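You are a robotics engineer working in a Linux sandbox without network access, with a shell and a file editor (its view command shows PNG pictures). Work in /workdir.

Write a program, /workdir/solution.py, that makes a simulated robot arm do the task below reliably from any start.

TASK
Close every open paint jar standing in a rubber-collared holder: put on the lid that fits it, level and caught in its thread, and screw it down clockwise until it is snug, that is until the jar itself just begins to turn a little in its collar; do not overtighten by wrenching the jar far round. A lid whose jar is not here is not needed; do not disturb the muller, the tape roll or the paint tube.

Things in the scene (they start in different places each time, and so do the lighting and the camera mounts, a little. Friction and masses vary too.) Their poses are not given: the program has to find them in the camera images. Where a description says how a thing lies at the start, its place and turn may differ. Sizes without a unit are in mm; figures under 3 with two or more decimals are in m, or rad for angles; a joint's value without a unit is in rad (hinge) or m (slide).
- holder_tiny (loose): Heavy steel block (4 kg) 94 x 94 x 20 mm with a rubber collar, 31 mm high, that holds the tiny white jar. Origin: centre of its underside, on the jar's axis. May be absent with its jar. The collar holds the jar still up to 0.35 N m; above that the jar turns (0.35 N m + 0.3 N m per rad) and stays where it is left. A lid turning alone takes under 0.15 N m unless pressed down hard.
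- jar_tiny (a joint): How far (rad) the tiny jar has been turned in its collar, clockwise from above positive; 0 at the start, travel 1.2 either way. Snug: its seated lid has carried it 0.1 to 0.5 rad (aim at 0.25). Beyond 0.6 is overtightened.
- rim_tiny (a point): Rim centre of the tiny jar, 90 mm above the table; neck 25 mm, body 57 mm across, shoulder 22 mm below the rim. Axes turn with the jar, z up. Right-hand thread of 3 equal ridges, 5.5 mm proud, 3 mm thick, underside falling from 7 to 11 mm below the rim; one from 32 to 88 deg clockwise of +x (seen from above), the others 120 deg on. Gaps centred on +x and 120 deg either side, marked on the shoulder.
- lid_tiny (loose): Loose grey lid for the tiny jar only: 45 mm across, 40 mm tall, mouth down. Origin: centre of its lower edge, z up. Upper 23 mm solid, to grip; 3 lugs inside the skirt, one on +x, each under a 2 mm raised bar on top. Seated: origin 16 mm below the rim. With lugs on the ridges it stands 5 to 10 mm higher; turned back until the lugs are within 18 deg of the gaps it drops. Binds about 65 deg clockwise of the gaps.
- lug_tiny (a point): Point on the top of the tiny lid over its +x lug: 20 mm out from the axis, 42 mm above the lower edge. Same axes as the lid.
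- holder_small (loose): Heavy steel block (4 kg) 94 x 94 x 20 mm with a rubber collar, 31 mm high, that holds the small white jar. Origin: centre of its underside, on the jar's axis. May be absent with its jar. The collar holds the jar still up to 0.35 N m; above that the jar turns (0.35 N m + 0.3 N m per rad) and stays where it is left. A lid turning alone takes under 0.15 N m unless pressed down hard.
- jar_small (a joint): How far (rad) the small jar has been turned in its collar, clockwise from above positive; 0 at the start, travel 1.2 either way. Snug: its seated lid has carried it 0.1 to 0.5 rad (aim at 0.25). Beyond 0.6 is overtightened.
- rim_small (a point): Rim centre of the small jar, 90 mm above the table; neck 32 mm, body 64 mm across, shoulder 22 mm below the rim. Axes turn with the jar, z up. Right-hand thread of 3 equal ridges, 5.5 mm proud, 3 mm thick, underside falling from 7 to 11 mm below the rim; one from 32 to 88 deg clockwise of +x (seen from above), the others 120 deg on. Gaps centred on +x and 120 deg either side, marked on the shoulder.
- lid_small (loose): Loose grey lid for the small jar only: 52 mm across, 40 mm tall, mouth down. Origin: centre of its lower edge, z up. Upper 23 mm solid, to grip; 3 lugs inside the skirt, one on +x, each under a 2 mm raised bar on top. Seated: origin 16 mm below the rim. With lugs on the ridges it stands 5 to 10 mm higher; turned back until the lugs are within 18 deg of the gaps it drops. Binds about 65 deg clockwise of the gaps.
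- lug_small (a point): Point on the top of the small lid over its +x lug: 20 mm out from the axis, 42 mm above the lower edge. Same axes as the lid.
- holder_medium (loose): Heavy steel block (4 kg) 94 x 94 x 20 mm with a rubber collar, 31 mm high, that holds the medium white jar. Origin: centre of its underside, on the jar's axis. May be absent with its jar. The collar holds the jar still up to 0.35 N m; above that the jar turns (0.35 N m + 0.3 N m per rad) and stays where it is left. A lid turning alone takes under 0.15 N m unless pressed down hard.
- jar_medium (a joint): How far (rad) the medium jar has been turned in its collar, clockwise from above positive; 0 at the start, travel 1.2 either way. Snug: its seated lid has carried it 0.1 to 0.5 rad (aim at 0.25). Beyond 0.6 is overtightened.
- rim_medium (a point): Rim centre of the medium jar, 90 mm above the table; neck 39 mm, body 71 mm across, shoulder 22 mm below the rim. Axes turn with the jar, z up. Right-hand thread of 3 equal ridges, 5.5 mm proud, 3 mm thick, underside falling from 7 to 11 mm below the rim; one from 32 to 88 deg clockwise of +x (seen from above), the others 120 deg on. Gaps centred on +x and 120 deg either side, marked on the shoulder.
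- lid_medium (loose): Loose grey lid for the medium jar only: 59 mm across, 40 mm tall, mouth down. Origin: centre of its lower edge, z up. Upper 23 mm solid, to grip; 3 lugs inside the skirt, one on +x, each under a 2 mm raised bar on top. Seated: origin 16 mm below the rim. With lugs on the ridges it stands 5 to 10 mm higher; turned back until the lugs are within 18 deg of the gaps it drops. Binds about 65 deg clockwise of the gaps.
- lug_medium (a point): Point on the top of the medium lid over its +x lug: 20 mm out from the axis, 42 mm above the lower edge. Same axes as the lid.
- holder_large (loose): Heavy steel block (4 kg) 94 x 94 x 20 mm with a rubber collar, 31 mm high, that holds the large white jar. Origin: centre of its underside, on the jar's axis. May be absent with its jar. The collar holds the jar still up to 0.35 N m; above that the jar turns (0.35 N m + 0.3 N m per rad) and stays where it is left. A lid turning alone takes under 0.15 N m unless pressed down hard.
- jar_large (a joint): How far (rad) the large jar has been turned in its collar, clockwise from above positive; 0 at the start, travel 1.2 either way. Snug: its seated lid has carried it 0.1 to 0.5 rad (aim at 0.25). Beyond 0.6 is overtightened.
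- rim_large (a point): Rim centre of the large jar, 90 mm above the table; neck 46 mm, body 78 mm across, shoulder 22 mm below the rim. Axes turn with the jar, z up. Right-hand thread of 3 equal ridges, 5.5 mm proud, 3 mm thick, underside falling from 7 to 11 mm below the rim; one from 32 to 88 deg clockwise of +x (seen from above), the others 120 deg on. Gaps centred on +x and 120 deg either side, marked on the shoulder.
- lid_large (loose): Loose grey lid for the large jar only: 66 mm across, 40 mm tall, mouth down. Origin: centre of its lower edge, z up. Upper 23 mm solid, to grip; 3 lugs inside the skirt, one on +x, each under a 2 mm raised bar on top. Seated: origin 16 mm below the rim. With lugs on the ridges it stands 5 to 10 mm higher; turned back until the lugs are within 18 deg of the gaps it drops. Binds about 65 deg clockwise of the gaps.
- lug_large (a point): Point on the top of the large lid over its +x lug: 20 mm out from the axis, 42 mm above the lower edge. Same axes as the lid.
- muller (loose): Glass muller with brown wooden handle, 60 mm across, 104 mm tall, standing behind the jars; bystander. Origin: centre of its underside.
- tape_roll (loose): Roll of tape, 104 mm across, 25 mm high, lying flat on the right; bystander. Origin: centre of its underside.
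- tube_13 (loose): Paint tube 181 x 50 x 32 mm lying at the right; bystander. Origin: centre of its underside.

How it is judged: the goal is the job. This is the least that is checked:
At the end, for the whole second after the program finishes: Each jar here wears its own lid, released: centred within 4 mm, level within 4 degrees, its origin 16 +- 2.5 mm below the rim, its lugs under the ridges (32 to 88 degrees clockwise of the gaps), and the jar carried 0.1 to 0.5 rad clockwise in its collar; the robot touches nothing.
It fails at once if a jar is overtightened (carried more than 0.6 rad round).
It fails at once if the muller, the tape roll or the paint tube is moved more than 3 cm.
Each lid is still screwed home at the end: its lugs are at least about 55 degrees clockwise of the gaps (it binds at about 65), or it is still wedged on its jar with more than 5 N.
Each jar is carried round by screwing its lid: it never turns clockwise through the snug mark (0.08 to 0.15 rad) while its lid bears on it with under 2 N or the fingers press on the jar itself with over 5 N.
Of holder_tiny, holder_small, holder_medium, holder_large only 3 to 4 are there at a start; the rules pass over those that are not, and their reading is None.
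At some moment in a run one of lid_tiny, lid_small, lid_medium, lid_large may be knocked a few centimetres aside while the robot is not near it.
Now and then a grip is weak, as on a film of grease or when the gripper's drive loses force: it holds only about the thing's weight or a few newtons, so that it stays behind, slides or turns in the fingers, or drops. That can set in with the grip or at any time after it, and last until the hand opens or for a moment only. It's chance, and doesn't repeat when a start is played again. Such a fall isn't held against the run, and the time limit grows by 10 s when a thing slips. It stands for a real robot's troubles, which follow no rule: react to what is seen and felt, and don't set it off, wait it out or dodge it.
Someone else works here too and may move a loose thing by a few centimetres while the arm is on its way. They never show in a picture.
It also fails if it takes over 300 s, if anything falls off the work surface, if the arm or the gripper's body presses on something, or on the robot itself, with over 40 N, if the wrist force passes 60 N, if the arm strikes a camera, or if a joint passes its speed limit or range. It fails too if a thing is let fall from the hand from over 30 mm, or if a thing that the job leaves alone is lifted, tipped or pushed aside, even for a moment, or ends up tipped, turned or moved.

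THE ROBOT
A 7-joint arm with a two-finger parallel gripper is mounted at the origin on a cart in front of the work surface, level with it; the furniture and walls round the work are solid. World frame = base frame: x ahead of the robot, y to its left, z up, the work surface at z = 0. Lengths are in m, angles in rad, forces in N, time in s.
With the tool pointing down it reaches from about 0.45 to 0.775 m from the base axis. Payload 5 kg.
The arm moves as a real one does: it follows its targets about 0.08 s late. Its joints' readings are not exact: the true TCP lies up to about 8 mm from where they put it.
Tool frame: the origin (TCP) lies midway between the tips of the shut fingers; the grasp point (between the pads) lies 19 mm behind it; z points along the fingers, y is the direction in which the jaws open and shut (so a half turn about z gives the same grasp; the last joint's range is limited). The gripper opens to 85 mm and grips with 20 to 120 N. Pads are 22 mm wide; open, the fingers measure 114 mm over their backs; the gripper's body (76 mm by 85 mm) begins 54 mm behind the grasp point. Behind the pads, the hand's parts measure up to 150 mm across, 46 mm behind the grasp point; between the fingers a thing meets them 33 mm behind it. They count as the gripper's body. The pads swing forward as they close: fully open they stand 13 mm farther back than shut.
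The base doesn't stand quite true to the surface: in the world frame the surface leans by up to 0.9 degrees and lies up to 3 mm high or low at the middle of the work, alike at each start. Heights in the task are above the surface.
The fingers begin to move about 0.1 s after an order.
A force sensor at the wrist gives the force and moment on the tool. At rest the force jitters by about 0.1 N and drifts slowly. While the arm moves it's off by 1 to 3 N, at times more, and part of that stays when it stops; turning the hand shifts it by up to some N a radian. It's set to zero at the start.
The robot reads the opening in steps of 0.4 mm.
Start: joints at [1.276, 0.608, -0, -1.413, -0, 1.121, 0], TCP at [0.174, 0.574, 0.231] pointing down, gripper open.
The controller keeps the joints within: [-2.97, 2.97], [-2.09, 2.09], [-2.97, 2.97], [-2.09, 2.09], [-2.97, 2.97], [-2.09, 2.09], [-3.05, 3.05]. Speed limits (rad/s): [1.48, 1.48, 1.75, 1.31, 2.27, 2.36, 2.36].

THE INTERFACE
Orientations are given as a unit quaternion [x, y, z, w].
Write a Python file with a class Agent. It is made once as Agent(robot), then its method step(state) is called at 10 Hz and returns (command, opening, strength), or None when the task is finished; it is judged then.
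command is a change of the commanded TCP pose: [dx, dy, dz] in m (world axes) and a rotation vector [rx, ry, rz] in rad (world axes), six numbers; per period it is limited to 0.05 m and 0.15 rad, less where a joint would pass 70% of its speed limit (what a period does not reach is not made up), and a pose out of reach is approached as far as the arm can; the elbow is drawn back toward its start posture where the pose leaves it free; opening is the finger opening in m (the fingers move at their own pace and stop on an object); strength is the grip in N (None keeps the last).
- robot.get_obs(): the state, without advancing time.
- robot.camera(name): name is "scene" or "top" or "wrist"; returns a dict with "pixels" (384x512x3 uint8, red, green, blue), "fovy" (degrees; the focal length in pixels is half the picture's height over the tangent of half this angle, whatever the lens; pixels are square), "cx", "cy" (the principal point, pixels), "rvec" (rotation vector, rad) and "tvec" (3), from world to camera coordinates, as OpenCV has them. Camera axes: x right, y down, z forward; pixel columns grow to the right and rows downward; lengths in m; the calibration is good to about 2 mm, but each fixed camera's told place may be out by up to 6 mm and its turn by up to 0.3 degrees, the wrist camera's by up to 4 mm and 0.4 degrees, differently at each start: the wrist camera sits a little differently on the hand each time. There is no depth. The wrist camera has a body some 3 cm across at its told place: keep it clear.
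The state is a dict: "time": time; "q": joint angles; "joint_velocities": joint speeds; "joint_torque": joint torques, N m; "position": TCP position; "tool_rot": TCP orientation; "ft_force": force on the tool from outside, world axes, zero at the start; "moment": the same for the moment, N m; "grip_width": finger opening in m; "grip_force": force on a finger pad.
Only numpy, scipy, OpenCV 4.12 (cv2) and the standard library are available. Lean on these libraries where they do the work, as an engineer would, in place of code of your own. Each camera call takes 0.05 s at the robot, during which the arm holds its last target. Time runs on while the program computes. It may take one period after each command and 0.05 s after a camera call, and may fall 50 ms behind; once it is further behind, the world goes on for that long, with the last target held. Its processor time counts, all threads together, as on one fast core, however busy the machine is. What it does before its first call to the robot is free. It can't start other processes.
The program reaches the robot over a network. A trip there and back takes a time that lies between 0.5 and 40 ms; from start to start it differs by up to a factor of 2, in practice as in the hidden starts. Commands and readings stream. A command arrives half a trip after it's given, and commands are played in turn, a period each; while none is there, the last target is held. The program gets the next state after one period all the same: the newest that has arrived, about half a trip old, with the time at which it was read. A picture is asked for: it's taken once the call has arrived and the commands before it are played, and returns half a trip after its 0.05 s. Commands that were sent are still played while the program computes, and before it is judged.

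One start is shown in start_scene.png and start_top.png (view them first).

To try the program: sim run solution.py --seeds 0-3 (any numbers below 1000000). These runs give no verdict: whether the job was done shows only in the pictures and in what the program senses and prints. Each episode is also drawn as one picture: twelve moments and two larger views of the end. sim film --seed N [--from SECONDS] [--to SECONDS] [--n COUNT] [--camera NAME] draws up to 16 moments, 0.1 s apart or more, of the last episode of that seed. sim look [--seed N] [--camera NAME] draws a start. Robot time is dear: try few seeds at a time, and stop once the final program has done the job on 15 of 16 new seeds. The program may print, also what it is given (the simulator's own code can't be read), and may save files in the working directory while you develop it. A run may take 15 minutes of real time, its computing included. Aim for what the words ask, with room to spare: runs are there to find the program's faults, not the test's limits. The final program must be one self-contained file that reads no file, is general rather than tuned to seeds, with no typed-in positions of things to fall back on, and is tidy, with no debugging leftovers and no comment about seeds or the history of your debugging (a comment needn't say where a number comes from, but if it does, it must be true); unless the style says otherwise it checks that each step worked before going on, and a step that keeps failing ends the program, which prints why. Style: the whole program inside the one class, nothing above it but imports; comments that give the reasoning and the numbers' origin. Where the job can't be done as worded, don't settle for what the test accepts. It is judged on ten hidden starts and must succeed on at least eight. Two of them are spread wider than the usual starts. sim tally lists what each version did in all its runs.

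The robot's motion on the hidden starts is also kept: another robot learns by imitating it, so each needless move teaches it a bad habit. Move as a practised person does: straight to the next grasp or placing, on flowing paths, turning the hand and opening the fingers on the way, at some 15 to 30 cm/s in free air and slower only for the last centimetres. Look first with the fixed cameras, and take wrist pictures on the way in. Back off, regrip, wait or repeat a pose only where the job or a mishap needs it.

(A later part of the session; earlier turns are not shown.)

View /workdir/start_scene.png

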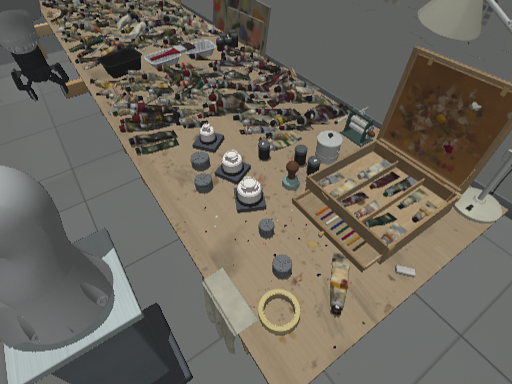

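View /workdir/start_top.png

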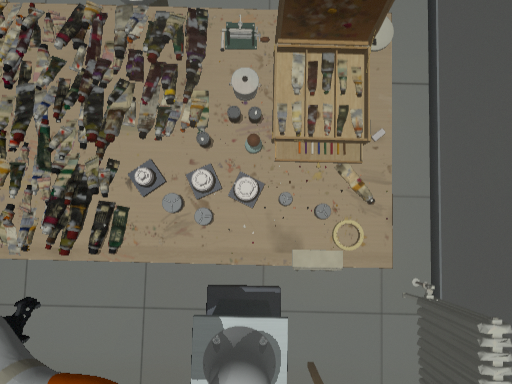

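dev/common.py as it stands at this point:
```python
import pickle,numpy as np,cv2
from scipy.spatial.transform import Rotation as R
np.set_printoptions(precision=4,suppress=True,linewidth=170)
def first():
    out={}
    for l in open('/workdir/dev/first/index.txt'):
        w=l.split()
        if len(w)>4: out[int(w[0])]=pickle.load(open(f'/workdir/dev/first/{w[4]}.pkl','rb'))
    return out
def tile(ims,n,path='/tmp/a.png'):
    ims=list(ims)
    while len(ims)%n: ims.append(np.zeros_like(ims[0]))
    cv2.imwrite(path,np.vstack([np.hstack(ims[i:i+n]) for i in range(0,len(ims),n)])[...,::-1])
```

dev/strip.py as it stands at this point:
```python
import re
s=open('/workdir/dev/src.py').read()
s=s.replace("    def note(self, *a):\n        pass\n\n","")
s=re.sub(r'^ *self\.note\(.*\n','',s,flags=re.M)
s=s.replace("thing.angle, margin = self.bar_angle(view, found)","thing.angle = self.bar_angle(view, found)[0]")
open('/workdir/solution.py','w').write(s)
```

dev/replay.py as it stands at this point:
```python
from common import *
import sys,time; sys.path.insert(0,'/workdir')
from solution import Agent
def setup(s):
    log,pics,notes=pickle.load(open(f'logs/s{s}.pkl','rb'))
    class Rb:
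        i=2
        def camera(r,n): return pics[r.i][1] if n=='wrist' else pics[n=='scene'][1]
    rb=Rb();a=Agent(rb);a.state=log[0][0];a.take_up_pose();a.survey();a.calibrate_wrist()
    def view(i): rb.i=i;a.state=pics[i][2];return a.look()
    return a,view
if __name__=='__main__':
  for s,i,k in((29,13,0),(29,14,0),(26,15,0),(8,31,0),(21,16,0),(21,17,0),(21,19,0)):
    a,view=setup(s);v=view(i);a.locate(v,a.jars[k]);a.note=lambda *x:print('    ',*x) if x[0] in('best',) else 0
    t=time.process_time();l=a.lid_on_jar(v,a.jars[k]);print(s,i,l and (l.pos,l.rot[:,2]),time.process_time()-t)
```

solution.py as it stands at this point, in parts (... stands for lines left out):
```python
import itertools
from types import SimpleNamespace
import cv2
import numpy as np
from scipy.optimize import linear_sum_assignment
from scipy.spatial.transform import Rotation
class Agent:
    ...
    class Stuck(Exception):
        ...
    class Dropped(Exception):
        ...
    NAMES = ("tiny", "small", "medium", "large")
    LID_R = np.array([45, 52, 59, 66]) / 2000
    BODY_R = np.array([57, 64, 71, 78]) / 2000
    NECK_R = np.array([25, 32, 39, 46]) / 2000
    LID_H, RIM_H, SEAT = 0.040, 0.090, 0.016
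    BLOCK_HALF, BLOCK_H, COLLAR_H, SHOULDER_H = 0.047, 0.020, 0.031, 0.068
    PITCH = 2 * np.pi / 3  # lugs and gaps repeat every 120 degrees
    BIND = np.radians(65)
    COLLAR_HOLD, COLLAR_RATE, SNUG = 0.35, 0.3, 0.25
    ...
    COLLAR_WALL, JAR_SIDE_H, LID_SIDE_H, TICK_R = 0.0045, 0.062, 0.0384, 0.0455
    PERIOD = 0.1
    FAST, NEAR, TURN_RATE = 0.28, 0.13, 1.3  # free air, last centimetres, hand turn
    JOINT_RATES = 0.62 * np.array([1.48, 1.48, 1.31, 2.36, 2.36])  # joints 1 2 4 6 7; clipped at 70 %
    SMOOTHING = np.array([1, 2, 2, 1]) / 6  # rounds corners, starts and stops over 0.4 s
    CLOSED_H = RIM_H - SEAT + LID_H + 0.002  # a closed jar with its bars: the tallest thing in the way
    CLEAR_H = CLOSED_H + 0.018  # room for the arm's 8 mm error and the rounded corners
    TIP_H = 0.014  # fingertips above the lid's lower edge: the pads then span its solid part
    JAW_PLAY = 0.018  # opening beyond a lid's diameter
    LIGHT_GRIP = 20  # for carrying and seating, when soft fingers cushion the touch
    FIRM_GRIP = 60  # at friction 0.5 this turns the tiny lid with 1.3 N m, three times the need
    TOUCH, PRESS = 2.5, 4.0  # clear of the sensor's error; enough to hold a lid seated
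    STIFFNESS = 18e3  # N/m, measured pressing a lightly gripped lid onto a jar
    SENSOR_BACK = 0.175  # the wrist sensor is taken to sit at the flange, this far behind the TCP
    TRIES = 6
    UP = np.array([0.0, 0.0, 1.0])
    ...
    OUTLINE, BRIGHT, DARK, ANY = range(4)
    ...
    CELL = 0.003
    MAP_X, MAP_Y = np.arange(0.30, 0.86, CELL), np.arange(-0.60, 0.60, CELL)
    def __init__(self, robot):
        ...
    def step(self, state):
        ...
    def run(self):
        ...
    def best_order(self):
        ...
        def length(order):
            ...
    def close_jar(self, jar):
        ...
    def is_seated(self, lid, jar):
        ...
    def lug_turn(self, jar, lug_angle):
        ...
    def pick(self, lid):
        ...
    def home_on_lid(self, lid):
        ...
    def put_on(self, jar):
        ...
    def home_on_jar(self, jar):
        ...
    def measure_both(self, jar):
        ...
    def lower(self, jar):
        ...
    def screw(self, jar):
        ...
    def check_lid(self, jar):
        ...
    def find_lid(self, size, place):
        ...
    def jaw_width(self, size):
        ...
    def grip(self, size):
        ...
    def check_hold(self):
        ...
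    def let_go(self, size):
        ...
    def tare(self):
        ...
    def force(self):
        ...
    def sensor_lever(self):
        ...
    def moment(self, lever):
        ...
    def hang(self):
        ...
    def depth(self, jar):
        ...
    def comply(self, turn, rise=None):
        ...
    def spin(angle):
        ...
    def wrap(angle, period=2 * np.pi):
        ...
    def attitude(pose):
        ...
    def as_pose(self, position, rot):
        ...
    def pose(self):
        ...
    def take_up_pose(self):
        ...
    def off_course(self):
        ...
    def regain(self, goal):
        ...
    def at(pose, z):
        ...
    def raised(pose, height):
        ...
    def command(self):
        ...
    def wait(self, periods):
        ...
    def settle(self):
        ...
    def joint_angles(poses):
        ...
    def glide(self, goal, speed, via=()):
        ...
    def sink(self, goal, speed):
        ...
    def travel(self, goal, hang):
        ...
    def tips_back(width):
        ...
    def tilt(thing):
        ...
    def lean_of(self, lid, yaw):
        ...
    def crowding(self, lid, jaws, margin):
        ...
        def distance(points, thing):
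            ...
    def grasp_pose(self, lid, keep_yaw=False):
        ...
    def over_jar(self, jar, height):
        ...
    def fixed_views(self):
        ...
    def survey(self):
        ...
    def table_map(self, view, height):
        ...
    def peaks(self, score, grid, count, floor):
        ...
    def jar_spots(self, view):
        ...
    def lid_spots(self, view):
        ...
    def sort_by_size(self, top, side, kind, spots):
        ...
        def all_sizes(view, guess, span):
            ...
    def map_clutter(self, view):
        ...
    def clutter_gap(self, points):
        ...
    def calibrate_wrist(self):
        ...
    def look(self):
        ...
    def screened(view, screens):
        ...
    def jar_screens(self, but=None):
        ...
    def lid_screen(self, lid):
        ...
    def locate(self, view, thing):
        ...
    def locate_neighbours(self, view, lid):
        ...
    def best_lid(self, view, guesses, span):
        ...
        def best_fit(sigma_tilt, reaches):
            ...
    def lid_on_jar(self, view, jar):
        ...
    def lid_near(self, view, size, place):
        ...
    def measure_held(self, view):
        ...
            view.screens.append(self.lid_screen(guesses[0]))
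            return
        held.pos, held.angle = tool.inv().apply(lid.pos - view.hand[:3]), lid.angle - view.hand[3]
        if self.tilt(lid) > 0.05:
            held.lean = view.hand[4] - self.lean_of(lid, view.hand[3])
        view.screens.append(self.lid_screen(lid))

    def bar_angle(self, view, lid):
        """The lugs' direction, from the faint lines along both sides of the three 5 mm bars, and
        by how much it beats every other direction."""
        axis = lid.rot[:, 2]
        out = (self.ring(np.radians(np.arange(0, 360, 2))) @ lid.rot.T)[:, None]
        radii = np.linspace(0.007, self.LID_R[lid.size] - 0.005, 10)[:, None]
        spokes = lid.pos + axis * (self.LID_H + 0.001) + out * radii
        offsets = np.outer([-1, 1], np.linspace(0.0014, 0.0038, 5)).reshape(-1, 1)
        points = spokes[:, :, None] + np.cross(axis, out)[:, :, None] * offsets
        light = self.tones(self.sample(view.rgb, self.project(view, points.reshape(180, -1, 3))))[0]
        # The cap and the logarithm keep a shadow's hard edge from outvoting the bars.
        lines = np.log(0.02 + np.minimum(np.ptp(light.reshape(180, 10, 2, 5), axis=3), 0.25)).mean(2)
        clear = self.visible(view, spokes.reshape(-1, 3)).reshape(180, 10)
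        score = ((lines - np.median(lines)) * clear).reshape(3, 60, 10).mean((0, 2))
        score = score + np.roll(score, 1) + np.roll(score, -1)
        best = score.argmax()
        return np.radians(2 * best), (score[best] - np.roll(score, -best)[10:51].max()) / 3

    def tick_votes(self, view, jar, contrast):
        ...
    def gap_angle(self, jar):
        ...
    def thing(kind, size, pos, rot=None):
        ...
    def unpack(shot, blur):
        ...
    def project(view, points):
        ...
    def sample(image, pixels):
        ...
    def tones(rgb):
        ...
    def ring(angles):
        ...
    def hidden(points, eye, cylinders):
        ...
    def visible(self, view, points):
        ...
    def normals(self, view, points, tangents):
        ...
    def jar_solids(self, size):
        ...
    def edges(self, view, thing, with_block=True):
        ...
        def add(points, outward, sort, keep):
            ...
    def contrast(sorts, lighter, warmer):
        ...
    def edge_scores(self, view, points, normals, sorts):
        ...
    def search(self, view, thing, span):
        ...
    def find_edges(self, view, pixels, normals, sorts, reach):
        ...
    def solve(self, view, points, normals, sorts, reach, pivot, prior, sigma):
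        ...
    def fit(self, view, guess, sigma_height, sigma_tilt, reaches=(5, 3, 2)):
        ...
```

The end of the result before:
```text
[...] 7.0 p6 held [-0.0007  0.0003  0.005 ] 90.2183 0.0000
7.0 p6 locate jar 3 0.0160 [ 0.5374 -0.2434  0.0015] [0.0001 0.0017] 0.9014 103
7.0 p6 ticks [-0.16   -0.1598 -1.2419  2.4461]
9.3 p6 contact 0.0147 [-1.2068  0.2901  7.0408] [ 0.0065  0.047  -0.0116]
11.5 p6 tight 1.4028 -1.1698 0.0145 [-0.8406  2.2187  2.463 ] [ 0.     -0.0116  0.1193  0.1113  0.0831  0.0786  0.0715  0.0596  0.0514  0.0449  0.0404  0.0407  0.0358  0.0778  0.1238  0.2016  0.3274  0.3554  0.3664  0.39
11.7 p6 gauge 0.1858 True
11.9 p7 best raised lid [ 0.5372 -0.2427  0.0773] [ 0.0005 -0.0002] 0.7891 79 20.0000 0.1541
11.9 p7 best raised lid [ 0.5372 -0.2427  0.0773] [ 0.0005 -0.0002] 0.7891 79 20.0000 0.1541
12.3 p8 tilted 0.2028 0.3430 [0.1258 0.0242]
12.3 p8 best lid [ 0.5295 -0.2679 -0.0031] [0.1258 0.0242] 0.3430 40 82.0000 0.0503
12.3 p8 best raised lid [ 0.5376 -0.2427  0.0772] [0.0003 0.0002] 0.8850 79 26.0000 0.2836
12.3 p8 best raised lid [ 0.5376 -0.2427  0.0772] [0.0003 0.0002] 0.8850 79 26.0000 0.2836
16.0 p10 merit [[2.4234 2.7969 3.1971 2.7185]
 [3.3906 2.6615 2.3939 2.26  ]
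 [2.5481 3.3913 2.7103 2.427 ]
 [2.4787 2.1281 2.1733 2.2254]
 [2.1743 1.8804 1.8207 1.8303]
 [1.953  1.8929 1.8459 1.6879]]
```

```bash
cd /workdir/dev; python3 - <<'E'
from common import *
log,pics,notes=pickle.load(open('logs/s100.pkl','rb'))
ims=[cv2.resize(pics[i][1]['pixels'][100:384,100:420],None,fx=3,fy=3,interpolation=cv2.INTER_CUBIC) for i in (4,6,7,8)]
tile(ims,2)
E
grep -h "best raised" logs/s*.txt | awk '{print $NF}' | sort -n | awk '{a[NR]=$1} END{for(i=1;i<=NR;i+=int(NR/40))printf "%s ",a[i]}'
```

View /tmp/a.png

```text
0.0000 0.1541 0.2836 0.4574 0.5434 0.5934 0.6077 0.6272 0.6423 0.6572 0.6855 0.7170 0.7340 0.7534 0.7744 0.7838 0.8053 0.8234 0.8368 0.8507 0.8713 0.8757 0.8926 0.9062 0.9213 0.9664 0.9719 0.9781 0.9995 1.0271 1.0584 1.1073 1.1822 78 79 79 80 80 81 81 81 82
```

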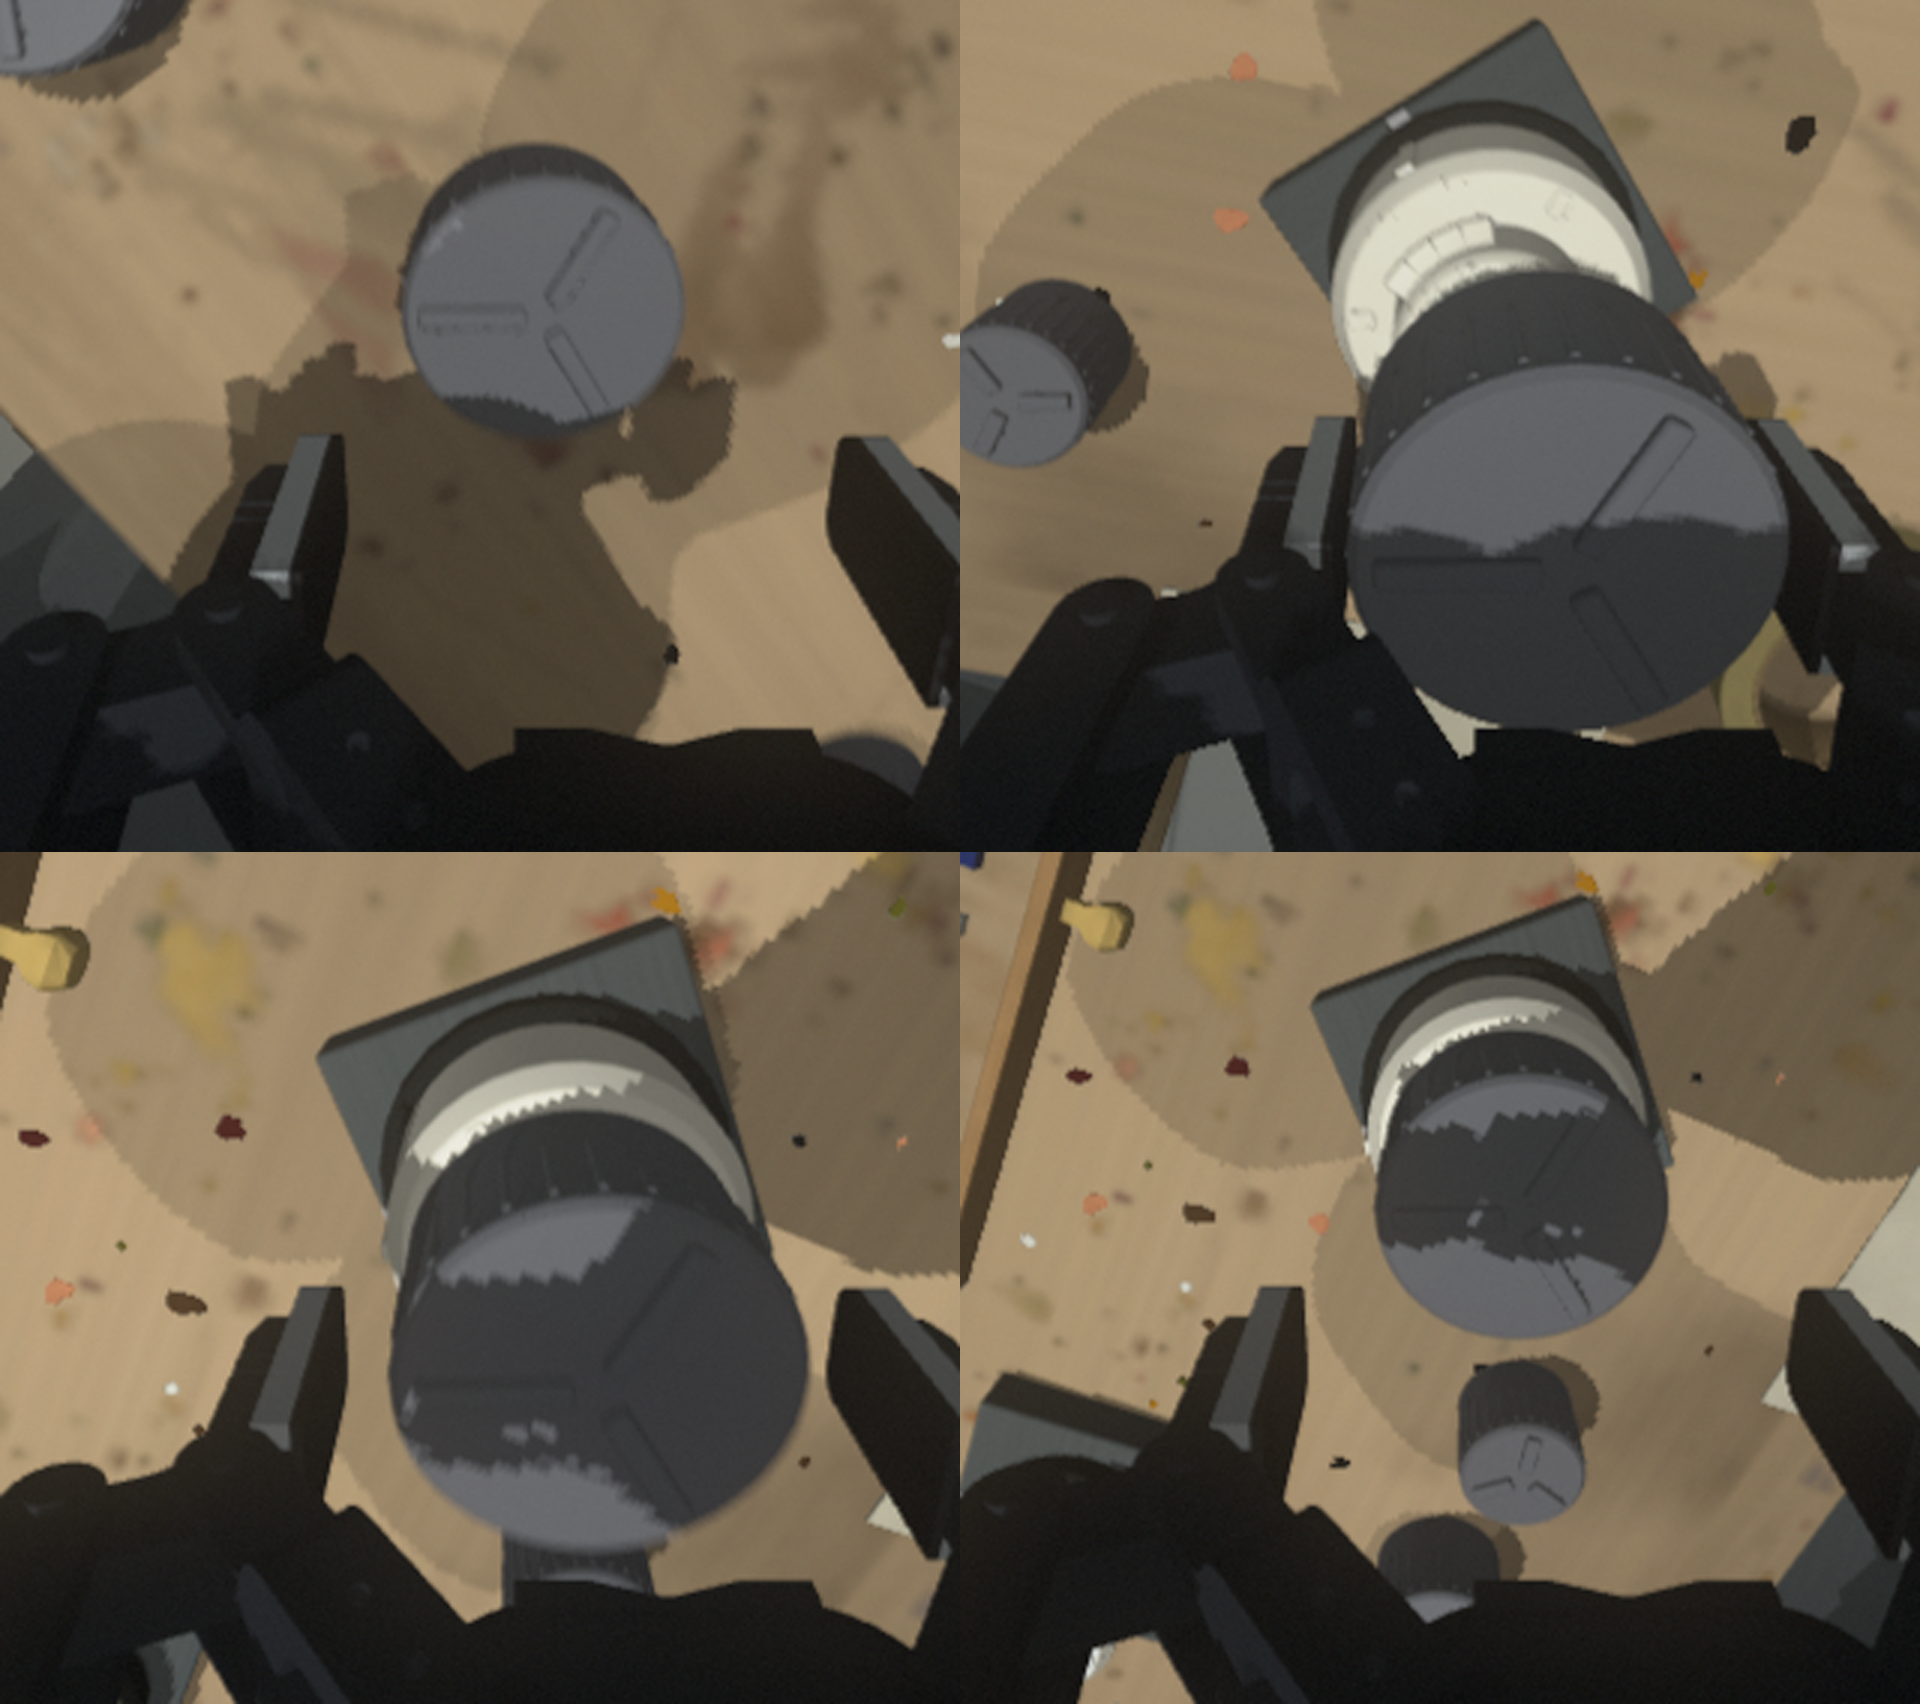

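```bash
cd /workdir/dev; ls logs/s*.pkl | tr '\n' ' '; cat > t_bars_data.py <<'E'
from replay import *
import re,glob
D=[]
for f in sorted(glob.glob('logs/s*.pkl')):
    s=int(re.findall(r's(\d+)\.pkl',f)[0])
    try: a,view=setup(s)
    except Exception as e: print(s,'skip',e); continue
    seen=set()
    for l in open(f'logs/s{s}.txt'):
        m=re.match(r'[\d.]+ p(\d+) (best raised lid|locate lid \d [\d.]+) \[(.*?)\] \[(.*?)\] ([\d.]+)',l)
        if not m or float(m[5])<0.5: continue
        i=int(m[1]);pos=np.array(m[3].split(),float);t=np.array(m[4].split(),float)
        key=(i,tuple(np.round(pos[:2],2)))
        if key in seen: continue
        seen.add(key)
        try: v=view(i)
        except Exception: continue
        kind='raised lid' if 'raised' in m[2] else 'lid'
        if kind=='raised lid': v=a.screened(v,[])
        else: v=a.screened(v,v.screens+a.jar_screens())
        from scipy.spatial.transform import Rotation as R
        rot=R.from_rotvec([-t[1],t[0],0]).as_matrix()
        lid=max((a.fit(v,a.thing(kind,k,pos,rot),0.001,0.003,(2,2)) for k in range(4)),key=lambda f:f.quality)
        if lid.quality<0.5: continue
        v.rgb=v.rgb.astype(np.uint8); v.slopes=[]
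        D.append((s,i,v,lid))
pickle.dump(D,open('/tmp/bars.pkl','wb'));print(len(D))
E
python3 t_bars_data.py
```

```text
logs/s1.pkl logs/s100.pkl logs/s2.pkl logs/s20.pkl logs/s21.pkl logs/s22.pkl logs/s23.pkl logs/s24.pkl logs/s25.pkl logs/s26.pkl logs/s27.pkl logs/s28.pkl logs/s29.pkl logs/s3.pkl logs/s4.pkl logs/s5.pkl logs/s6.pkl logs/s8.pkl 345
```

```bash
cd /workdir/dev; cat > t_bars2.py <<'E'
from replay import *
D=pickle.load(open('/tmp/bars.pkl','rb'))
a=Agent(None)
def new(self,view,lid,mode):
    axis = lid.rot[:, 2]
    out = (self.ring(np.radians(np.arange(0, 360, 2))) @ lid.rot.T)[:, None]
    radii = np.linspace(0.007, self.LID_R[lid.size] - 0.005, 10)[:, None]
    spokes = lid.pos + axis * (self.LID_H + 0.001) + out * radii
    offsets = np.outer([-1, 1], np.linspace(0.0014, 0.0038, 5)).reshape(-1, 1)
    points = spokes[:, :, None] + np.cross(axis, out)[:, :, None] * offsets
    light = self.tones(self.sample(view.rgb, self.project(view, points.reshape(180, -1, 3))))[0].reshape(180,10,2,5)
    clear = self.visible(view, spokes.reshape(-1, 3)).reshape(180, 10)
    if mode[0]=='med':
        st=np.diff(light,axis=3)*clear[:,:,None,None]
        prof=abs(np.median(st,axis=1)).sum(2) # 180,2
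        lines=np.log(mode[1]+np.minimum(prof,.25)).mean(1)
    elif mode[0]=='med2':
        st=(light-light.mean(3,keepdims=True))*clear[:,:,None,None]
        prof=np.ptp(np.median(st,axis=1),axis=2)
        lines=np.log(mode[1]+np.minimum(prof,.25)).mean(1)
    elif mode[0]=='med3':
        st=(light-light.mean(3,keepdims=True))*clear[:,:,None,None]
        prof=np.ptp(np.median(st,axis=1),axis=2)
        lines=np.log(mode[1]+np.minimum(prof.mean(1),.25))
    score=lines.reshape(3,60).mean(0)
    score = score + np.roll(score, 1) + np.roll(score, -1)
    best = score.argmax()
    return np.radians(2 * best), (score[best] - np.roll(score, -best)[10:51].max()) / 3
for d in D: d[2].rgb=d[2].rgb.astype(np.float32)
old=np.array([a.bar_angle(v,l) for s,i,v,l in D])
print('old',np.percentile(old[:,1],[0,1,2,5,10,50]))
for mode in [(m,e) for m in('med','med2','med3') for e in(.005,.01,.02)]:
    r=np.array([new(a,v,l,mode) for s,i,v,l in D])
    d=np.degrees(a.wrap(r[:,0]-old[:,0],a.PITCH))
    print(mode,np.percentile(r[:,1],[0,1,2,5,10,50]).round(2),'d',d.mean().round(2),d.std().round(2),[(D[k][0],D[k][1],round(d[k]),r[k,1].round(2),old[k,1].round(2)) for k in np.where((abs(d)>5)|(old[:,1]<.35))[0]])
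E
python3 t_bars2.py | sed 's/np.float64//g'
```

```text
old [0.0754 0.1566 0.2059 0.3216 0.4467 0.7977]
('med', 0.005) [0.19 0.52 0.62 1.08 1.34 2.02] d 0.08 1.54 [(100, 7, 2, (1.03), (0.15)), (100, 8, -2, (1.09), (0.28)), (2, 13, -2, (0.98), (0.34)), (20, 4, 2, (1.13), (0.33)), (21, 15, 0, (0.52), (0.08)), (21, 16, 4, (0.52), (0.24)), (21, 19, -4, (0.23), (0.08)), (24, 9, -2, (1.04), (0.16)), (24, 14, 2, (0.24), (0.25)), (26, 7, 2, (1.01), (0.2)), (27, 8, 0, (0.6), (0.19)), (27, 19, -4, (1.14), (0.1)), (28, 18, 0, (0.62), (0.22)), (3, 3, 2, (1.08), (0.25)), (3, 4, -2, (1.14), (0.23)), (3, 5, -2, (1.19), (0.28)), (3, 8, 0, (1.33), (0.34)), (3, 9, 2, (1.28), (0.34)), (3, 11, 0, (0.19), (0.21)), (3, 12, 0, (1.16), (0.32)), (3, 16, 0, (0.93), (0.28)), (3, 17, 0, (1.02), (0.29)), (4, 18, 2, (0.78), (0.34)), (5, 8, -2, (1.22), (0.34))]
('med', 0.01) [0.22 0.44 0.57 0.91 1.15 1.79] d 0.08 1.54 [(100, 7, 2, (0.9), (0.15)), (100, 8, -2, (0.95), (0.28)), (2, 13, -2, (0.79), (0.34)), (20, 4, 2, (1.0), (0.33)), (21, 15, 0, (0.43), (0.08)), (21, 16, 4, (0.48), (0.24)), (21, 19, -4, (0.27), (0.08)), (24, 9, -2, (0.82), (0.16)), (24, 14, 2, (0.32), (0.25)), (26, 7, 2, (0.89), (0.2)), (27, 8, 0, (0.54), (0.19)), (27, 19, -4, (0.94), (0.1)), (28, 18, 0, (0.44), (0.22)), (3, 3, 2, (0.87), (0.25)), (3, 4, -2, (0.93), (0.23)), (3, 5, -2, (0.96), (0.28)), (3, 8, 0, (1.13), (0.34)), (3, 9, 2, (1.09), (0.34)), (3, 11, 0, (0.22), (0.21)), (3, 12, 0, (0.96), (0.32)), (3, 16, 0, (0.76), (0.28)), (3, 17, 0, (0.84), (0.29)), (4, 18, 2, (0.69), (0.34)), (5, 8, -2, (1.07), (0.34))]
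('med', 0.02) [0.2  0.34 0.53 0.71 0.91 1.48] d 0.09 1.53 [(100, 7, 2, (0.74), (0.15)), (100, 8, -2, (0.77), (0.28)), (2, 13, -2, (0.61), (0.34)), (20, 4, 2, (0.84), (0.33)), (21, 15, 0, (0.34), (0.08)), (21, 16, 4, (0.39), (0.24)), (21, 19, -4, (0.28), (0.08)), (24, 9, -2, (0.62), (0.16)), (24, 14, 2, (0.34), (0.25)), (26, 7, 2, (0.73), (0.2)), (27, 8, 0, (0.45), (0.19)), (27, 19, -4, (0.74), (0.1)), (28, 18, 0, (0.29), (0.22)), (3, 3, 2, (0.64), (0.25)), (3, 4, -2, (0.69), (0.23)), (3, 5, -2, (0.71), (0.28)), (3, 8, 0, (0.89), (0.34)), (3, 9, 2, (0.86), (0.34)), (3, 11, 0, (0.2), (0.21)), (3, 12, 0, (0.72), (0.32)), (3, 16, 0, (0.56), (0.28)), (3, 17, 0, (0.63), (0.29)), (4, 18, 2, (0.58), (0.34)), (5, 8, -2, (0.83), (0.34))]
('med2', 0.005) [0.16 0.45 0.56 0.92 1.18 1.8 ] d -0.02 1.48 [(100, 7, 0, (0.87), (0.15)), (100, 8, 0, (0.85), (0.28)), (2, 13, -2, (1.05), (0.34)), (20, 4, 0, (0.91), (0.33)), (21, 15, 0, (0.52), (0.08)), (21, 16, 0, (0.48), (0.24)), (21, 19, -4, (0.16), (0.08)), (24, 9, 0, (0.85), (0.16)), (24, 14, 2, (0.19), (0.25)), (25, 24, -6, (1.58), (0.62)), (26, 7, 0, (0.8), (0.2)), (26, 11, -6, (1.25), (0.61)), (26, 18, 6, (1.37), (0.61)), (27, 8, 0, (0.57), (0.19)), (27, 19, -2, (0.83), (0.1)), (28, 18, 0, (0.42), (0.22)), (3, 3, 2, (0.98), (0.25)), (3, 4, -2, (0.91), (0.23)), (3, 5, -2, (1.03), (0.28)), (3, 8, 0, (1.19), (0.34)), (3, 9, 2, (1.2), (0.34)), (3, 11, -2, (0.43), (0.21)), (3, 12, 0, (1.07), (0.32)), (3, 16, 0, (0.87), (0.28)), (3, 17, 0, (1.0), (0.29)), (4, 18, 0, (0.92), (0.34)), (5, 8, 2, (0.89), (0.34)), (8, 22, 6, (1.32), (0.72))]
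('med2', 0.01) [0.23 0.43 0.56 0.78 0.95 1.54] d -0.03 1.45 [(100, 7, 0, (0.73), (0.15)), (100, 8, 0, (0.7), (0.28)), (2, 13, -2, (0.84), (0.34)), (20, 4, 0, (0.79), (0.33)), (21, 15, 0, (0.43), (0.08)), (21, 16, 0, (0.44), (0.24)), (21, 19, -4, (0.23), (0.08)), (24, 9, 0, (0.65), (0.16)), (24, 14, 2, (0.25), (0.25)), (25, 24, -6, (1.38), (0.62)), (26, 7, 0, (0.7), (0.2)), (26, 11, -6, (1.04), (0.61)), (27, 8, 0, (0.49), (0.19)), (27, 19, -2, (0.66), (0.1)), (28, 18, 0, (0.29), (0.22)), (3, 3, 2, (0.75), (0.25)), (3, 4, -2, (0.72), (0.23)), (3, 5, -2, (0.79), (0.28)), (3, 8, 0, (0.96), (0.34)), (3, 9, 2, (0.96), (0.34)), (3, 11, -2, (0.43), (0.21)), (3, 12, 0, (0.84), (0.32)), (3, 16, 0, (0.67), (0.28)), (3, 17, 0, (0.78), (0.29)), (4, 18, 0, (0.79), (0.34)), (5, 8, 2, (0.77), (0.34)), (8, 22, 6, (1.14), (0.72))]
('med2', 0.02) [0.19 0.34 0.4  0.57 0.72 1.24] d 0.01 1.47 [(100, 7, 0, (0.56), (0.15)), (100, 8, 0, (0.52), (0.28)), (2, 13, -2, (0.64), (0.34)), (20, 4, 0, (0.65), (0.33)), (21, 15, 0, (0.34), (0.08)), (21, 16, 0, (0.36), (0.24)), (21, 19, -4, (0.25), (0.08)), (24, 9, 0, (0.46), (0.16)), (24, 14, 2, (0.26), (0.25)), (25, 24, -6, (1.14), (0.62)), (26, 7, 0, (0.57), (0.2)), (26, 11, -6, (0.81), (0.61)), (27, 8, 0, (0.4), (0.19)), (27, 19, -2, (0.49), (0.1)), (28, 18, 0, (0.19), (0.22)), (3, 3, 2, (0.52), (0.25)), (3, 4, 0, (0.49), (0.23)), (3, 5, -2, (0.55), (0.28)), (3, 8, 0, (0.7), (0.34)), (3, 9, 2, (0.7), (0.34)), (3, 11, -2, (0.35), (0.21)), (3, 12, 0, (0.59), (0.32)), (3, 16, 0, (0.47), (0.28)), (3, 17, 0, (0.54), (0.29)), (4, 18, 0, (0.63), (0.34)), (5, 8, 2, (0.62), (0.34)), (8, 22, 6, (0.92), (0.72))]
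('med3', 0.005) [0.16 0.37 0.53 0.76 1.05 1.83] d -0.17 1.87 [(100, 7, 0, (0.99), (0.15)), (100, 8, 0, (0.56), (0.28)), (2, 13, -2, (1.25), (0.34)), (20, 4, 0, (1.2), (0.33)), (21, 15, 0, (0.62), (0.08)), (21, 16, 4, (1.02), (0.24)), (21, 19, -14, (0.33), (0.08)), (21, 28, -8, (0.99), (0.55)), (22, 8, -6, (1.72), (0.96)), (22, 13, -6, (1.65), (0.93)), (24, 5, 6, (0.93), (0.51)), (24, 9, 0, (0.88), (0.16)), (24, 14, 0, (0.16), (0.25)), (25, 20, 6, (0.31), (0.38)), (25, 24, -8, (1.58), (0.62)), (26, 7, -2, (0.86), (0.2)), (26, 11, -6, (1.31), (0.61)), (27, 8, -2, (0.41), (0.19)), (27, 19, -2, (0.66), (0.1)), (28, 18, 0, (0.47), (0.22)), (3, 3, 2, (0.96), (0.25)), (3, 4, -2, (0.89), (0.23)), (3, 5, -2, (1.02), (0.28)), (3, 8, 0, (1.28), (0.34)), (3, 9, 2, (1.32), (0.34)), (3, 11, 2, (0.25), (0.21)), (3, 12, 0, (1.1), (0.32)), (3, 16, -2, (0.61), (0.28)), (3, 17, 0, (1.07), (0.29)), (4, 18, 0, (0.97), (0.34)), (5, 8, 0, (0.87), (0.34)), (8, 22, 6, (1.35), (0.72))]
('med3', 0.01) [0.22 0.31 0.44 0.66 0.91 1.62] d -0.14 1.72 [(100, 7, 0, (0.82), (0.15)), (100, 8, 0, (0.48), (0.28)), (2, 13, -2, (1.02), (0.34)), (20, 4, 0, (1.07), (0.33)), (21, 15, 0, (0.55), (0.08)), (21, 16, 4, (0.86), (0.24)), (21, 19, -2, (0.23), (0.08)), (21, 28, -8, (0.91), (0.55)), (22, 8, -6, (1.6), (0.96)), (22, 13, -6, (1.53), (0.93)), (24, 5, 6, (0.86), (0.51)), (24, 9, 0, (0.67), (0.16)), (24, 14, 0, (0.25), (0.25)), (25, 20, 6, (0.3), (0.38)), (25, 24, -8, (1.43), (0.62)), (26, 7, -2, (0.78), (0.2)), (26, 11, -6, (1.12), (0.61)), (27, 8, -2, (0.38), (0.19)), (27, 19, -2, (0.5), (0.1)), (28, 18, 0, (0.32), (0.22)), (3, 3, 2, (0.75), (0.25)), (3, 4, 0, (0.69), (0.23)), (3, 5, -2, (0.79), (0.28)), (3, 8, 0, (1.04), (0.34)), (3, 9, 2, (1.06), (0.34)), (3, 11, 2, (0.22), (0.21)), (3, 12, 0, (0.87), (0.32)), (3, 16, -4, (0.44), (0.28)), (3, 17, 0, (0.82), (0.29)), (4, 18, 0, (0.76), (0.34)), (5, 8, 0, (0.76), (0.34)), (8, 22, 6, (1.22), (0.72))]
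('med3', 0.02) [0.19 0.27 0.34 0.5  0.74 1.33] d -0.14 1.73 [(100, 7, 0, (0.63), (0.15)), (100, 8, 0, (0.37), (0.28)), (2, 13, -2, (0.79), (0.34)), (20, 4, 0, (0.91), (0.33)), (21, 15, 0, (0.44), (0.08)), (21, 16, 4, (0.67), (0.24)), (21, 19, -2, (0.24), (0.08)), (21, 28, -8, (0.8), (0.55)), (22, 8, -6, (1.42), (0.96)), (22, 13, -6, (1.35), (0.93)), (24, 5, 6, (0.74), (0.51)), (24, 9, 0, (0.48), (0.16)), (24, 14, 0, (0.28), (0.25)), (25, 20, 6, (0.27), (0.38)), (25, 24, -8, (1.23), (0.62)), (26, 7, -2, (0.66), (0.2)), (26, 11, -6, (0.88), (0.61)), (27, 8, -2, (0.34), (0.19)), (27, 19, -2, (0.34), (0.1)), (28, 18, 0, (0.2), (0.22)), (3, 3, 2, (0.53), (0.25)), (3, 4, 0, (0.5), (0.23)), (3, 5, -2, (0.56), (0.28)), (3, 8, 0, (0.76), (0.34)), (3, 9, 2, (0.77), (0.34)), (3, 11, 2, (0.19), (0.21)), (3, 12, 0, (0.61), (0.32)), (3, 16, -4, (0.29), (0.28)), (3, 17, 0, (0.57), (0.29)), (4, 18, 0, (0.56), (0.34)), (5, 8, 0, (0.58), (0.34)), (8, 22, 6, (1.03), (0.72))]
```

```bash
cd /workdir/dev; cat > e.py <<'E'
from ed import *
between('''        light = self.tones(self.sample(view.rgb, self.project(view, points.reshape(180, -1, 3))))[0]
''','''        score = score + np.roll(score, 1)''','''        light = self.tones(self.sample(view.rgb, self.project(view, points.reshape(180, -1, 3))))[0]
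        clear = self.visible(view, spokes.reshape(-1, 3)).reshape(180, 10, 1, 1)
        # A bar's side runs all along the spoke, so it survives the median; a shadow's edge only
        # crosses it. The cap and the logarithm favour six faint lines over one strong one.
        steps = np.median(np.diff(light.reshape(180, 10, 2, 5)) * clear, axis=1)
        score = np.log(0.005 + np.minimum(abs(steps).sum(2), 0.25)).reshape(3, 60, 2).mean((0, 2))
''')
save()
E
cat ed.py; python3 e.py; grep -n -A22 "def bar_angle" src.py
```

```text
s=open('/workdir/dev/src.py').read()
def between(a,b,new):
    global s
    i=s.index(a);j=s.index(b,i)
    s=s[:i]+new+s[j:]
def rep(a,b):
    global s
    assert s.count(a)==1,(a,s.count(a))
    s=s.replace(a,b)
def save(): open('/workdir/dev/src.py','w').write(s)
840:    def bar_angle(self, view, lid):
841-        """The lugs' direction, from the faint lines along both sides of the three 5 mm bars, and
842-        by how much it beats every other direction."""
843-        axis = lid.rot[:, 2]
844-        out = (self.ring(np.radians(np.arange(0, 360, 2))) @ lid.rot.T)[:, None]
845-        radii = np.linspace(0.007, self.LID_R[lid.size] - 0.005, 10)[:, None]
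846-        spokes = lid.pos + axis * (self.LID_H + 0.001) + out * radii
847-        offsets = np.outer([-1, 1], np.linspace(0.0014, 0.0038, 5)).reshape(-1, 1)
848-        points = spokes[:, :, None] + np.cross(axis, out)[:, :, None] * offsets
849-        light = self.tones(self.sample(view.rgb, self.project(view, points.reshape(180, -1, 3))))[0]
850-        clear = self.visible(view, spokes.reshape(-1, 3)).reshape(180, 10, 1, 1)
851-        # A bar's side runs all along the spoke, so it survives the median; a shadow's edge only
852-        # crosses it. The cap and the logarithm favour six faint lines over one strong one.
853-        steps = np.median(np.diff(light.reshape(180, 10, 2, 5)) * clear, axis=1)
854-        score = np.log(0.005 + np.minimum(abs(steps).sum(2), 0.25)).reshape(3, 60, 2).mean((0, 2))
855-        score = score + np.roll(score, 1) + np.roll(score, -1)
856-        best = score.argmax()
857-        return np.radians(2 * best), (score[best] - np.roll(score, -best)[10:51].max()) / 3
858-
859-    def tick_votes(self, view, jar, contrast):
860-        """For each quarter turn of the square holder, the evidence that its tick lies there."""
861-        votes = np.zeros(4)
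862-        eye = (view.eye - jar.pos) @ jar.rot
```

```bash
cd /workdir/dev; python3 strip.py; cat > t_neg.py <<'E'
from common import *
import sys,re,glob
sys.path.insert(0,'/workdir/dev')
import replay, src
replay.Agent=src.Agent
rows=[]
for s in (100,20,22,23,24,25,27,28,3,4,21,8):
    a,view=replay.setup(s)
    log,pics,notes=pickle.load(open(f'logs/s{s}.pkl','rb'))
    rec=[]
    a.note=lambda *x: rec.append(x) if x[0]=='best' else 0
    import copy
    for i,p in enumerate(pics):
        if p[0]!='wrist' or i<3: continue
        v=view(i)
        for k,j in a.jars.items():
            if np.hypot(*(v.hand[:2]-j.pos[:2]))>0.13: continue
            if not a.visible(a.screened(v,[]),j.pos[None]+[0,0,.11]).all(): continue
            rec.clear(); jj=copy.deepcopy(j); a.locate(v,jj); a.lid_on_jar(v,jj)
            for r in rec: rows.append((s,i,k,round(r[4],2),r[5],round(r[7],2),np.round((r[2]-jj.pos)*1000).tolist(),round(p[2]['grip_force'])))
for r in sorted(rows,key=lambda r:r[3]):
    if r[3]>0.38 and (r[5]<0.9 or r[3]<.6): print(r)
print(len(rows))
E
python3 t_neg.py | sed 's/np.float64//g'
```

```text
(100, 6, 3, (0.39), 78, np.float32(0.07), [4.0, 2.0, 77.0], 23)
(20, 7, 0, (0.39), 60, np.float32(0.08), [-3.0, 10.0, 76.0], 21)
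(23, 11, 0, (0.39), 60, np.float32(0.19), [8.0, -3.0, 80.0], 21)
(24, 12, 2, (0.39), 82, np.float32(0.06), [3.0, 11.0, 78.0], 22)
(24, 16, 3, (0.39), 60, np.float32(0.02), [4.0, 5.0, 71.0], 23)
(24, 17, 3, (0.39), 82, np.float32(0.02), [11.0, 2.0, 73.0], 23)
(28, 6, 3, (0.39), 81, np.float32(0.14), [10.0, 8.0, 86.0], 23)
(21, 6, 2, (0.39), 82, np.float32(0.61), [9.0, 13.0, 67.0], 22)
(8, 19, 3, (0.39), 60, np.float32(0.49), [9.0, 6.0, 70.0], 22)
(24, 12, 2, (0.4), 73, np.float32(0.71), [-11.0, 8.0, 78.0], 22)
(3, 18, 2, (0.4), 78, np.float32(0.13), [6.0, -5.0, 77.0], 22)
(8, 20, 3, (0.4), 60, np.float32(0.11), [-9.0, -9.0, 85.0], 22)
(23, 5, 3, (0.41), 60, np.float32(0.13), [5.0, 3.0, 77.0], 23)
(3, 9, 0, (0.41), 60, np.float32(0.75), [-10.0, 6.0, 76.0], 21)
(22, 10, 1, (0.42), 60, np.float32(0.11), [2.0, -10.0, 84.0], 21)
(23, 7, 3, (0.42), 70, np.float32(0.05), [1.0, -3.0, 70.0], 0)
(25, 23, 0, (0.42), 79, np.float32(0.31), [17.0, 0.0, 82.0], 21)
(4, 20, 2, (0.42), 86, np.float32(0.44), [3.0, 6.0, 73.0], 21)
(25, 19, 2, (0.43), 69, np.float32(0.07), [-1.0, -7.0, 84.0], 0)
(28, 13, 1, (0.43), 77, np.float32(0.09), [3.0, 1.0, 74.0], 0)
(28, 13, 1, (0.43), 77, np.float32(0.09), [3.0, 1.0, 74.0], 0)
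(25, 11, 2, (0.44), 40, np.float32(0.23), [-14.0, 5.0, 88.0], 0)
(25, 17, 2, (0.44), 60, np.float32(0.08), [9.0, 1.0, 84.0], 22)
(22, 16, 0, (0.45), 79, np.float32(0.26), [14.0, 11.0, 69.0], 21)
(24, 7, 0, (0.45), 60, np.float32(0.11), [-10.0, 7.0, 77.0], 21)
(25, 11, 2, (0.45), 40, np.float32(0.04), [13.0, -3.0, 66.0], 0)
(25, 11, 3, (0.45), 63, np.float32(0.07), [1.0, 10.0, 87.0], 0)
(23, 5, 3, (0.46), 60, np.float32(0.07), [4.0, 7.0, 76.0], 23)
(24, 11, 2, (0.46), 75, np.float32(0.17), [-6.0, 18.0, 79.0], 22)
(27, 23, 0, (0.46), 60, np.float32(0.09), [4.0, -5.0, 66.0], 21)
(4, 11, 2, (0.46), 70, np.float32(0.08), [14.0, -3.0, 78.0], 22)
(22, 12, 1, (0.47), 74, np.float32(0.07), [-2.0, -5.0, 73.0], 0)
(22, 13, 1, (0.47), 60, np.float32(0.23), [-2.0, 3.0, 65.0], 0)
(24, 9, 2, (0.47), 69, np.float32(0.56), [-4.0, 21.0, 90.0], 0)
(25, 7, 3, (0.47), 60, np.float32(0.77), [-3.0, 12.0, 75.0], 23)
(28, 8, 1, (0.47), 74, np.float32(0.19), [11.0, -13.0, 89.0], 0)
(21, 5, 2, (0.47), 85, np.float32(0.13), [-4.0, 12.0, 50.0], 22)
(8, 11, 1, (0.48), 74, np.float32(0.27), [5.0, 13.0, 66.0], 21)
(28, 11, 1, (0.49), 71, np.float32(0.15), [16.0, -4.0, 86.0], 21)
(8, 6, 2, (0.49), 73, np.float32(0.32), [13.0, 10.0, 75.0], 22)
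(23, 6, 3, (0.5), 60, np.float32(0.18), [12.0, 1.0, 64.0], 23)
(24, 10, 2, (0.5), 55, np.float32(0.32), [-6.0, 19.0, 91.0], 0)
(21, 11, 3, (0.5), 60, np.float32(0.65), [1.0, 5.0, 67.0], 23)
(27, 11, 3, (0.51), 60, np.float32(0.41), [9.0, 8.0, 64.0], 23)
(20, 6, 0, (0.52), 60, np.float32(0.12), [-13.0, 5.0, 82.0], 21)
(20, 11, 3, (0.53), 70, np.float32(0.03), [14.0, -7.0, 65.0], 23)
(25, 8, 3, (0.53), 70, np.float32(0.79), [-4.0, 16.0, 85.0], 23)
(25, 13, 1, (0.53), 74, np.float32(0.17), [3.0, 13.0, 72.0], 21)
(28, 13, 2, (0.53), 73, np.float32(0.36), [-19.0, -12.0, 74.0], 0)
(28, 16, 0, (0.53), 60, np.float32(0.05), [7.0, -2.0, 76.0], 21)
(21, 31, 1, (0.53), 73, np.float32(0.02), [-5.0, 16.0, 83.0], 21)
(8, 10, 1, (0.53), 60, np.float32(0.42), [-1.0, 6.0, 83.0], 21)
(23, 12, 0, (0.54), 74, np.float32(0.1), [17.0, 4.0, 81.0], 21)
(22, 9, 1, (0.55), 69, np.float32(0.14), [-13.0, -8.0, 69.0], 0)
(21, 5, 1, (0.56), 60, np.float32(0.13), [9.0, -10.0, 75.0], 22)
(23, 17, 2, (0.57), 75, np.float32(0.04), [7.0, -10.0, 60.0], 22)
(27, 15, 1, (0.57), 80, np.float32(0.46), [13.0, 11.0, 65.0], 21)
(3, 8, 0, (0.57), 77, np.float32(0.02), [-14.0, -3.0, 91.0], 21)
(21, 5, 2, (0.57), 60, np.float32(0.46), [5.0, 2.0, 67.0], 22)
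(22, 10, 1, (0.58), 60, np.float32(0.13), [-4.0, -7.0, 75.0], 21)
(27, 6, 2, (0.58), 72, np.float32(0.08), [4.0, 11.0, 60.0], 22)
(28, 6, 3, (0.58), 73, np.float32(0.17), [8.0, 7.0, 60.0], 23)
(22, 14, 1, (0.59), 54, np.float32(2.37), [6.0, 9.0, 76.0], 0)
(4, 16, 1, (0.6), 73, np.float32(0.17), [10.0, 6.0, 64.0], 21)
(21, 32, 1, (0.6), 70, np.float32(0.16), [1.0, 13.0, 65.0], 21)
(24, 16, 3, (0.61), 60, np.float32(0.03), [7.0, 9.0, 65.0], 23)
(21, 33, 1, (0.61), 75, np.float32(0.0), [2.0, 13.0, 64.0], 21)
(22, 5, 2, (0.62), 72, np.float32(0.16), [8.0, 12.0, 68.0], 22)
(22, 11, 1, (0.62), 75, np.float32(0.33), [9.0, -10.0, 64.0], 21)
(25, 22, 0, (0.62), 79, np.float32(0.02), [9.0, -15.0, 71.0], 21)
(4, 21, 0, (0.62), 74, np.float32(0.12), [6.0, 13.0, 68.0], 21)
(8, 25, 0, (0.62), 76, np.float32(0.06), [9.0, 12.0, 66.0], 21)
(27, 24, 0, (0.63), 77, np.float32(0.35), [13.0, -8.0, 68.0], 21)
(4, 10, 2, (0.63), 75, np.float32(0.38), [8.0, -10.0, 60.0], 22)
(4, 15, 1, (0.63), 78, np.float32(0.33), [8.0, 12.0, 62.0], 21)
(28, 21, 2, (0.65), 74, np.float32(0.31), [9.0, 7.0, 61.0], 22)
(3, 8, 0, (0.65), 60, np.float32(0.06), [-8.0, 4.0, 85.0], 21)
(28, 10, 1, (0.66), 78, np.float32(0.27), [9.0, -10.0, 61.0], 21)
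(28, 15, 0, (0.68), 78, np.float32(0.14), [12.0, 11.0, 70.0], 21)
(27, 16, 1, (0.69), 75, np.float32(0.05), [13.0, 1.0, 65.0], 21)
(8, 24, 0, (0.69), 74, np.float32(0.07), [9.0, 10.0, 70.0], 21)
(28, 20, 2, (0.7), 60, np.float32(0.02), [2.0, 5.0, 69.0], 22)
(21, 17, 0, (0.7), 60, np.float32(0.11), [-2.0, -6.0, 74.0], 0)
(23, 16, 2, (0.71), 73, np.float32(0.07), [11.0, -5.0, 65.0], 22)
(22, 15, 0, (0.75), 77, np.float32(0.2), [14.0, -3.0, 68.0], 21)
(24, 14, 2, (0.75), 44, np.float32(0.7), [9.0, -0.0, 74.0], 0)
(20, 16, 1, (0.76), 65, np.float32(0.07), [9.0, -4.0, 65.0], 21)
(22, 8, 1, (0.77), 60, np.float32(0.17), [1.0, 6.0, 66.0], 0)
(21, 19, 0, (0.78), 78, np.float32(0.42), [14.0, -11.0, 71.0], 0)
(23, 16, 2, (0.8), 60, np.float32(0.01), [-2.0, -5.0, 61.0], 22)
(3, 7, 0, (0.8), 60, np.float32(0.18), [-4.0, 12.0, 74.0], 21)
(21, 18, 0, (0.81), 70, np.float32(0.38), [9.0, -7.0, 78.0], 0)
(23, 11, 0, (0.82), 60, np.float32(0.01), [9.0, -2.0, 69.0], 21)
(3, 18, 2, (0.82), 60, np.float32(0.06), [11.0, 12.0, 63.0], 22)
(28, 20, 2, (0.86), 60, np.float32(0.18), [6.0, 1.0, 61.0], 22)
(25, 6, 3, (0.89), 60, np.float32(0.03), [5.0, 10.0, 64.0], 23)
(21, 30, 1, (0.9), 60, np.float32(0.17), [-2.0, 4.0, 66.0], 21)
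(21, 25, 0, (0.92), 60, np.float32(0.17), [-1.0, 6.0, 71.0], 21)
(20, 16, 1, (0.93), 60, np.float32(0.08), [8.0, -3.0, 66.0], 21)
(25, 17, 2, (0.93), 60, np.float32(0.18), [8.0, 1.0, 61.0], 22)
(4, 20, 0, (0.93), 60, np.float32(0.14), [8.0, 11.0, 70.0], 21)
(21, 25, 0, (0.93), 60, np.float32(0.17), [-1.0, 6.0, 71.0], 21)
(22, 8, 1, (0.94), 60, np.float32(0.11), [1.0, 6.0, 65.0], 0)
(21, 8, 0, (0.94), 47, np.float32(0.05), [-3.0, 6.0, 69.0], 0)
(21, 8, 0, (0.94), 47, np.float32(0.08), [-3.0, 6.0, 69.0], 0)
(25, 12, 1, (0.96), 60, np.float32(0.01), [6.0, 14.0, 64.0], 21)
(21, 30, 1, (0.96), 60, np.float32(0.06), [5.0, 3.0, 66.0], 21)
285
```

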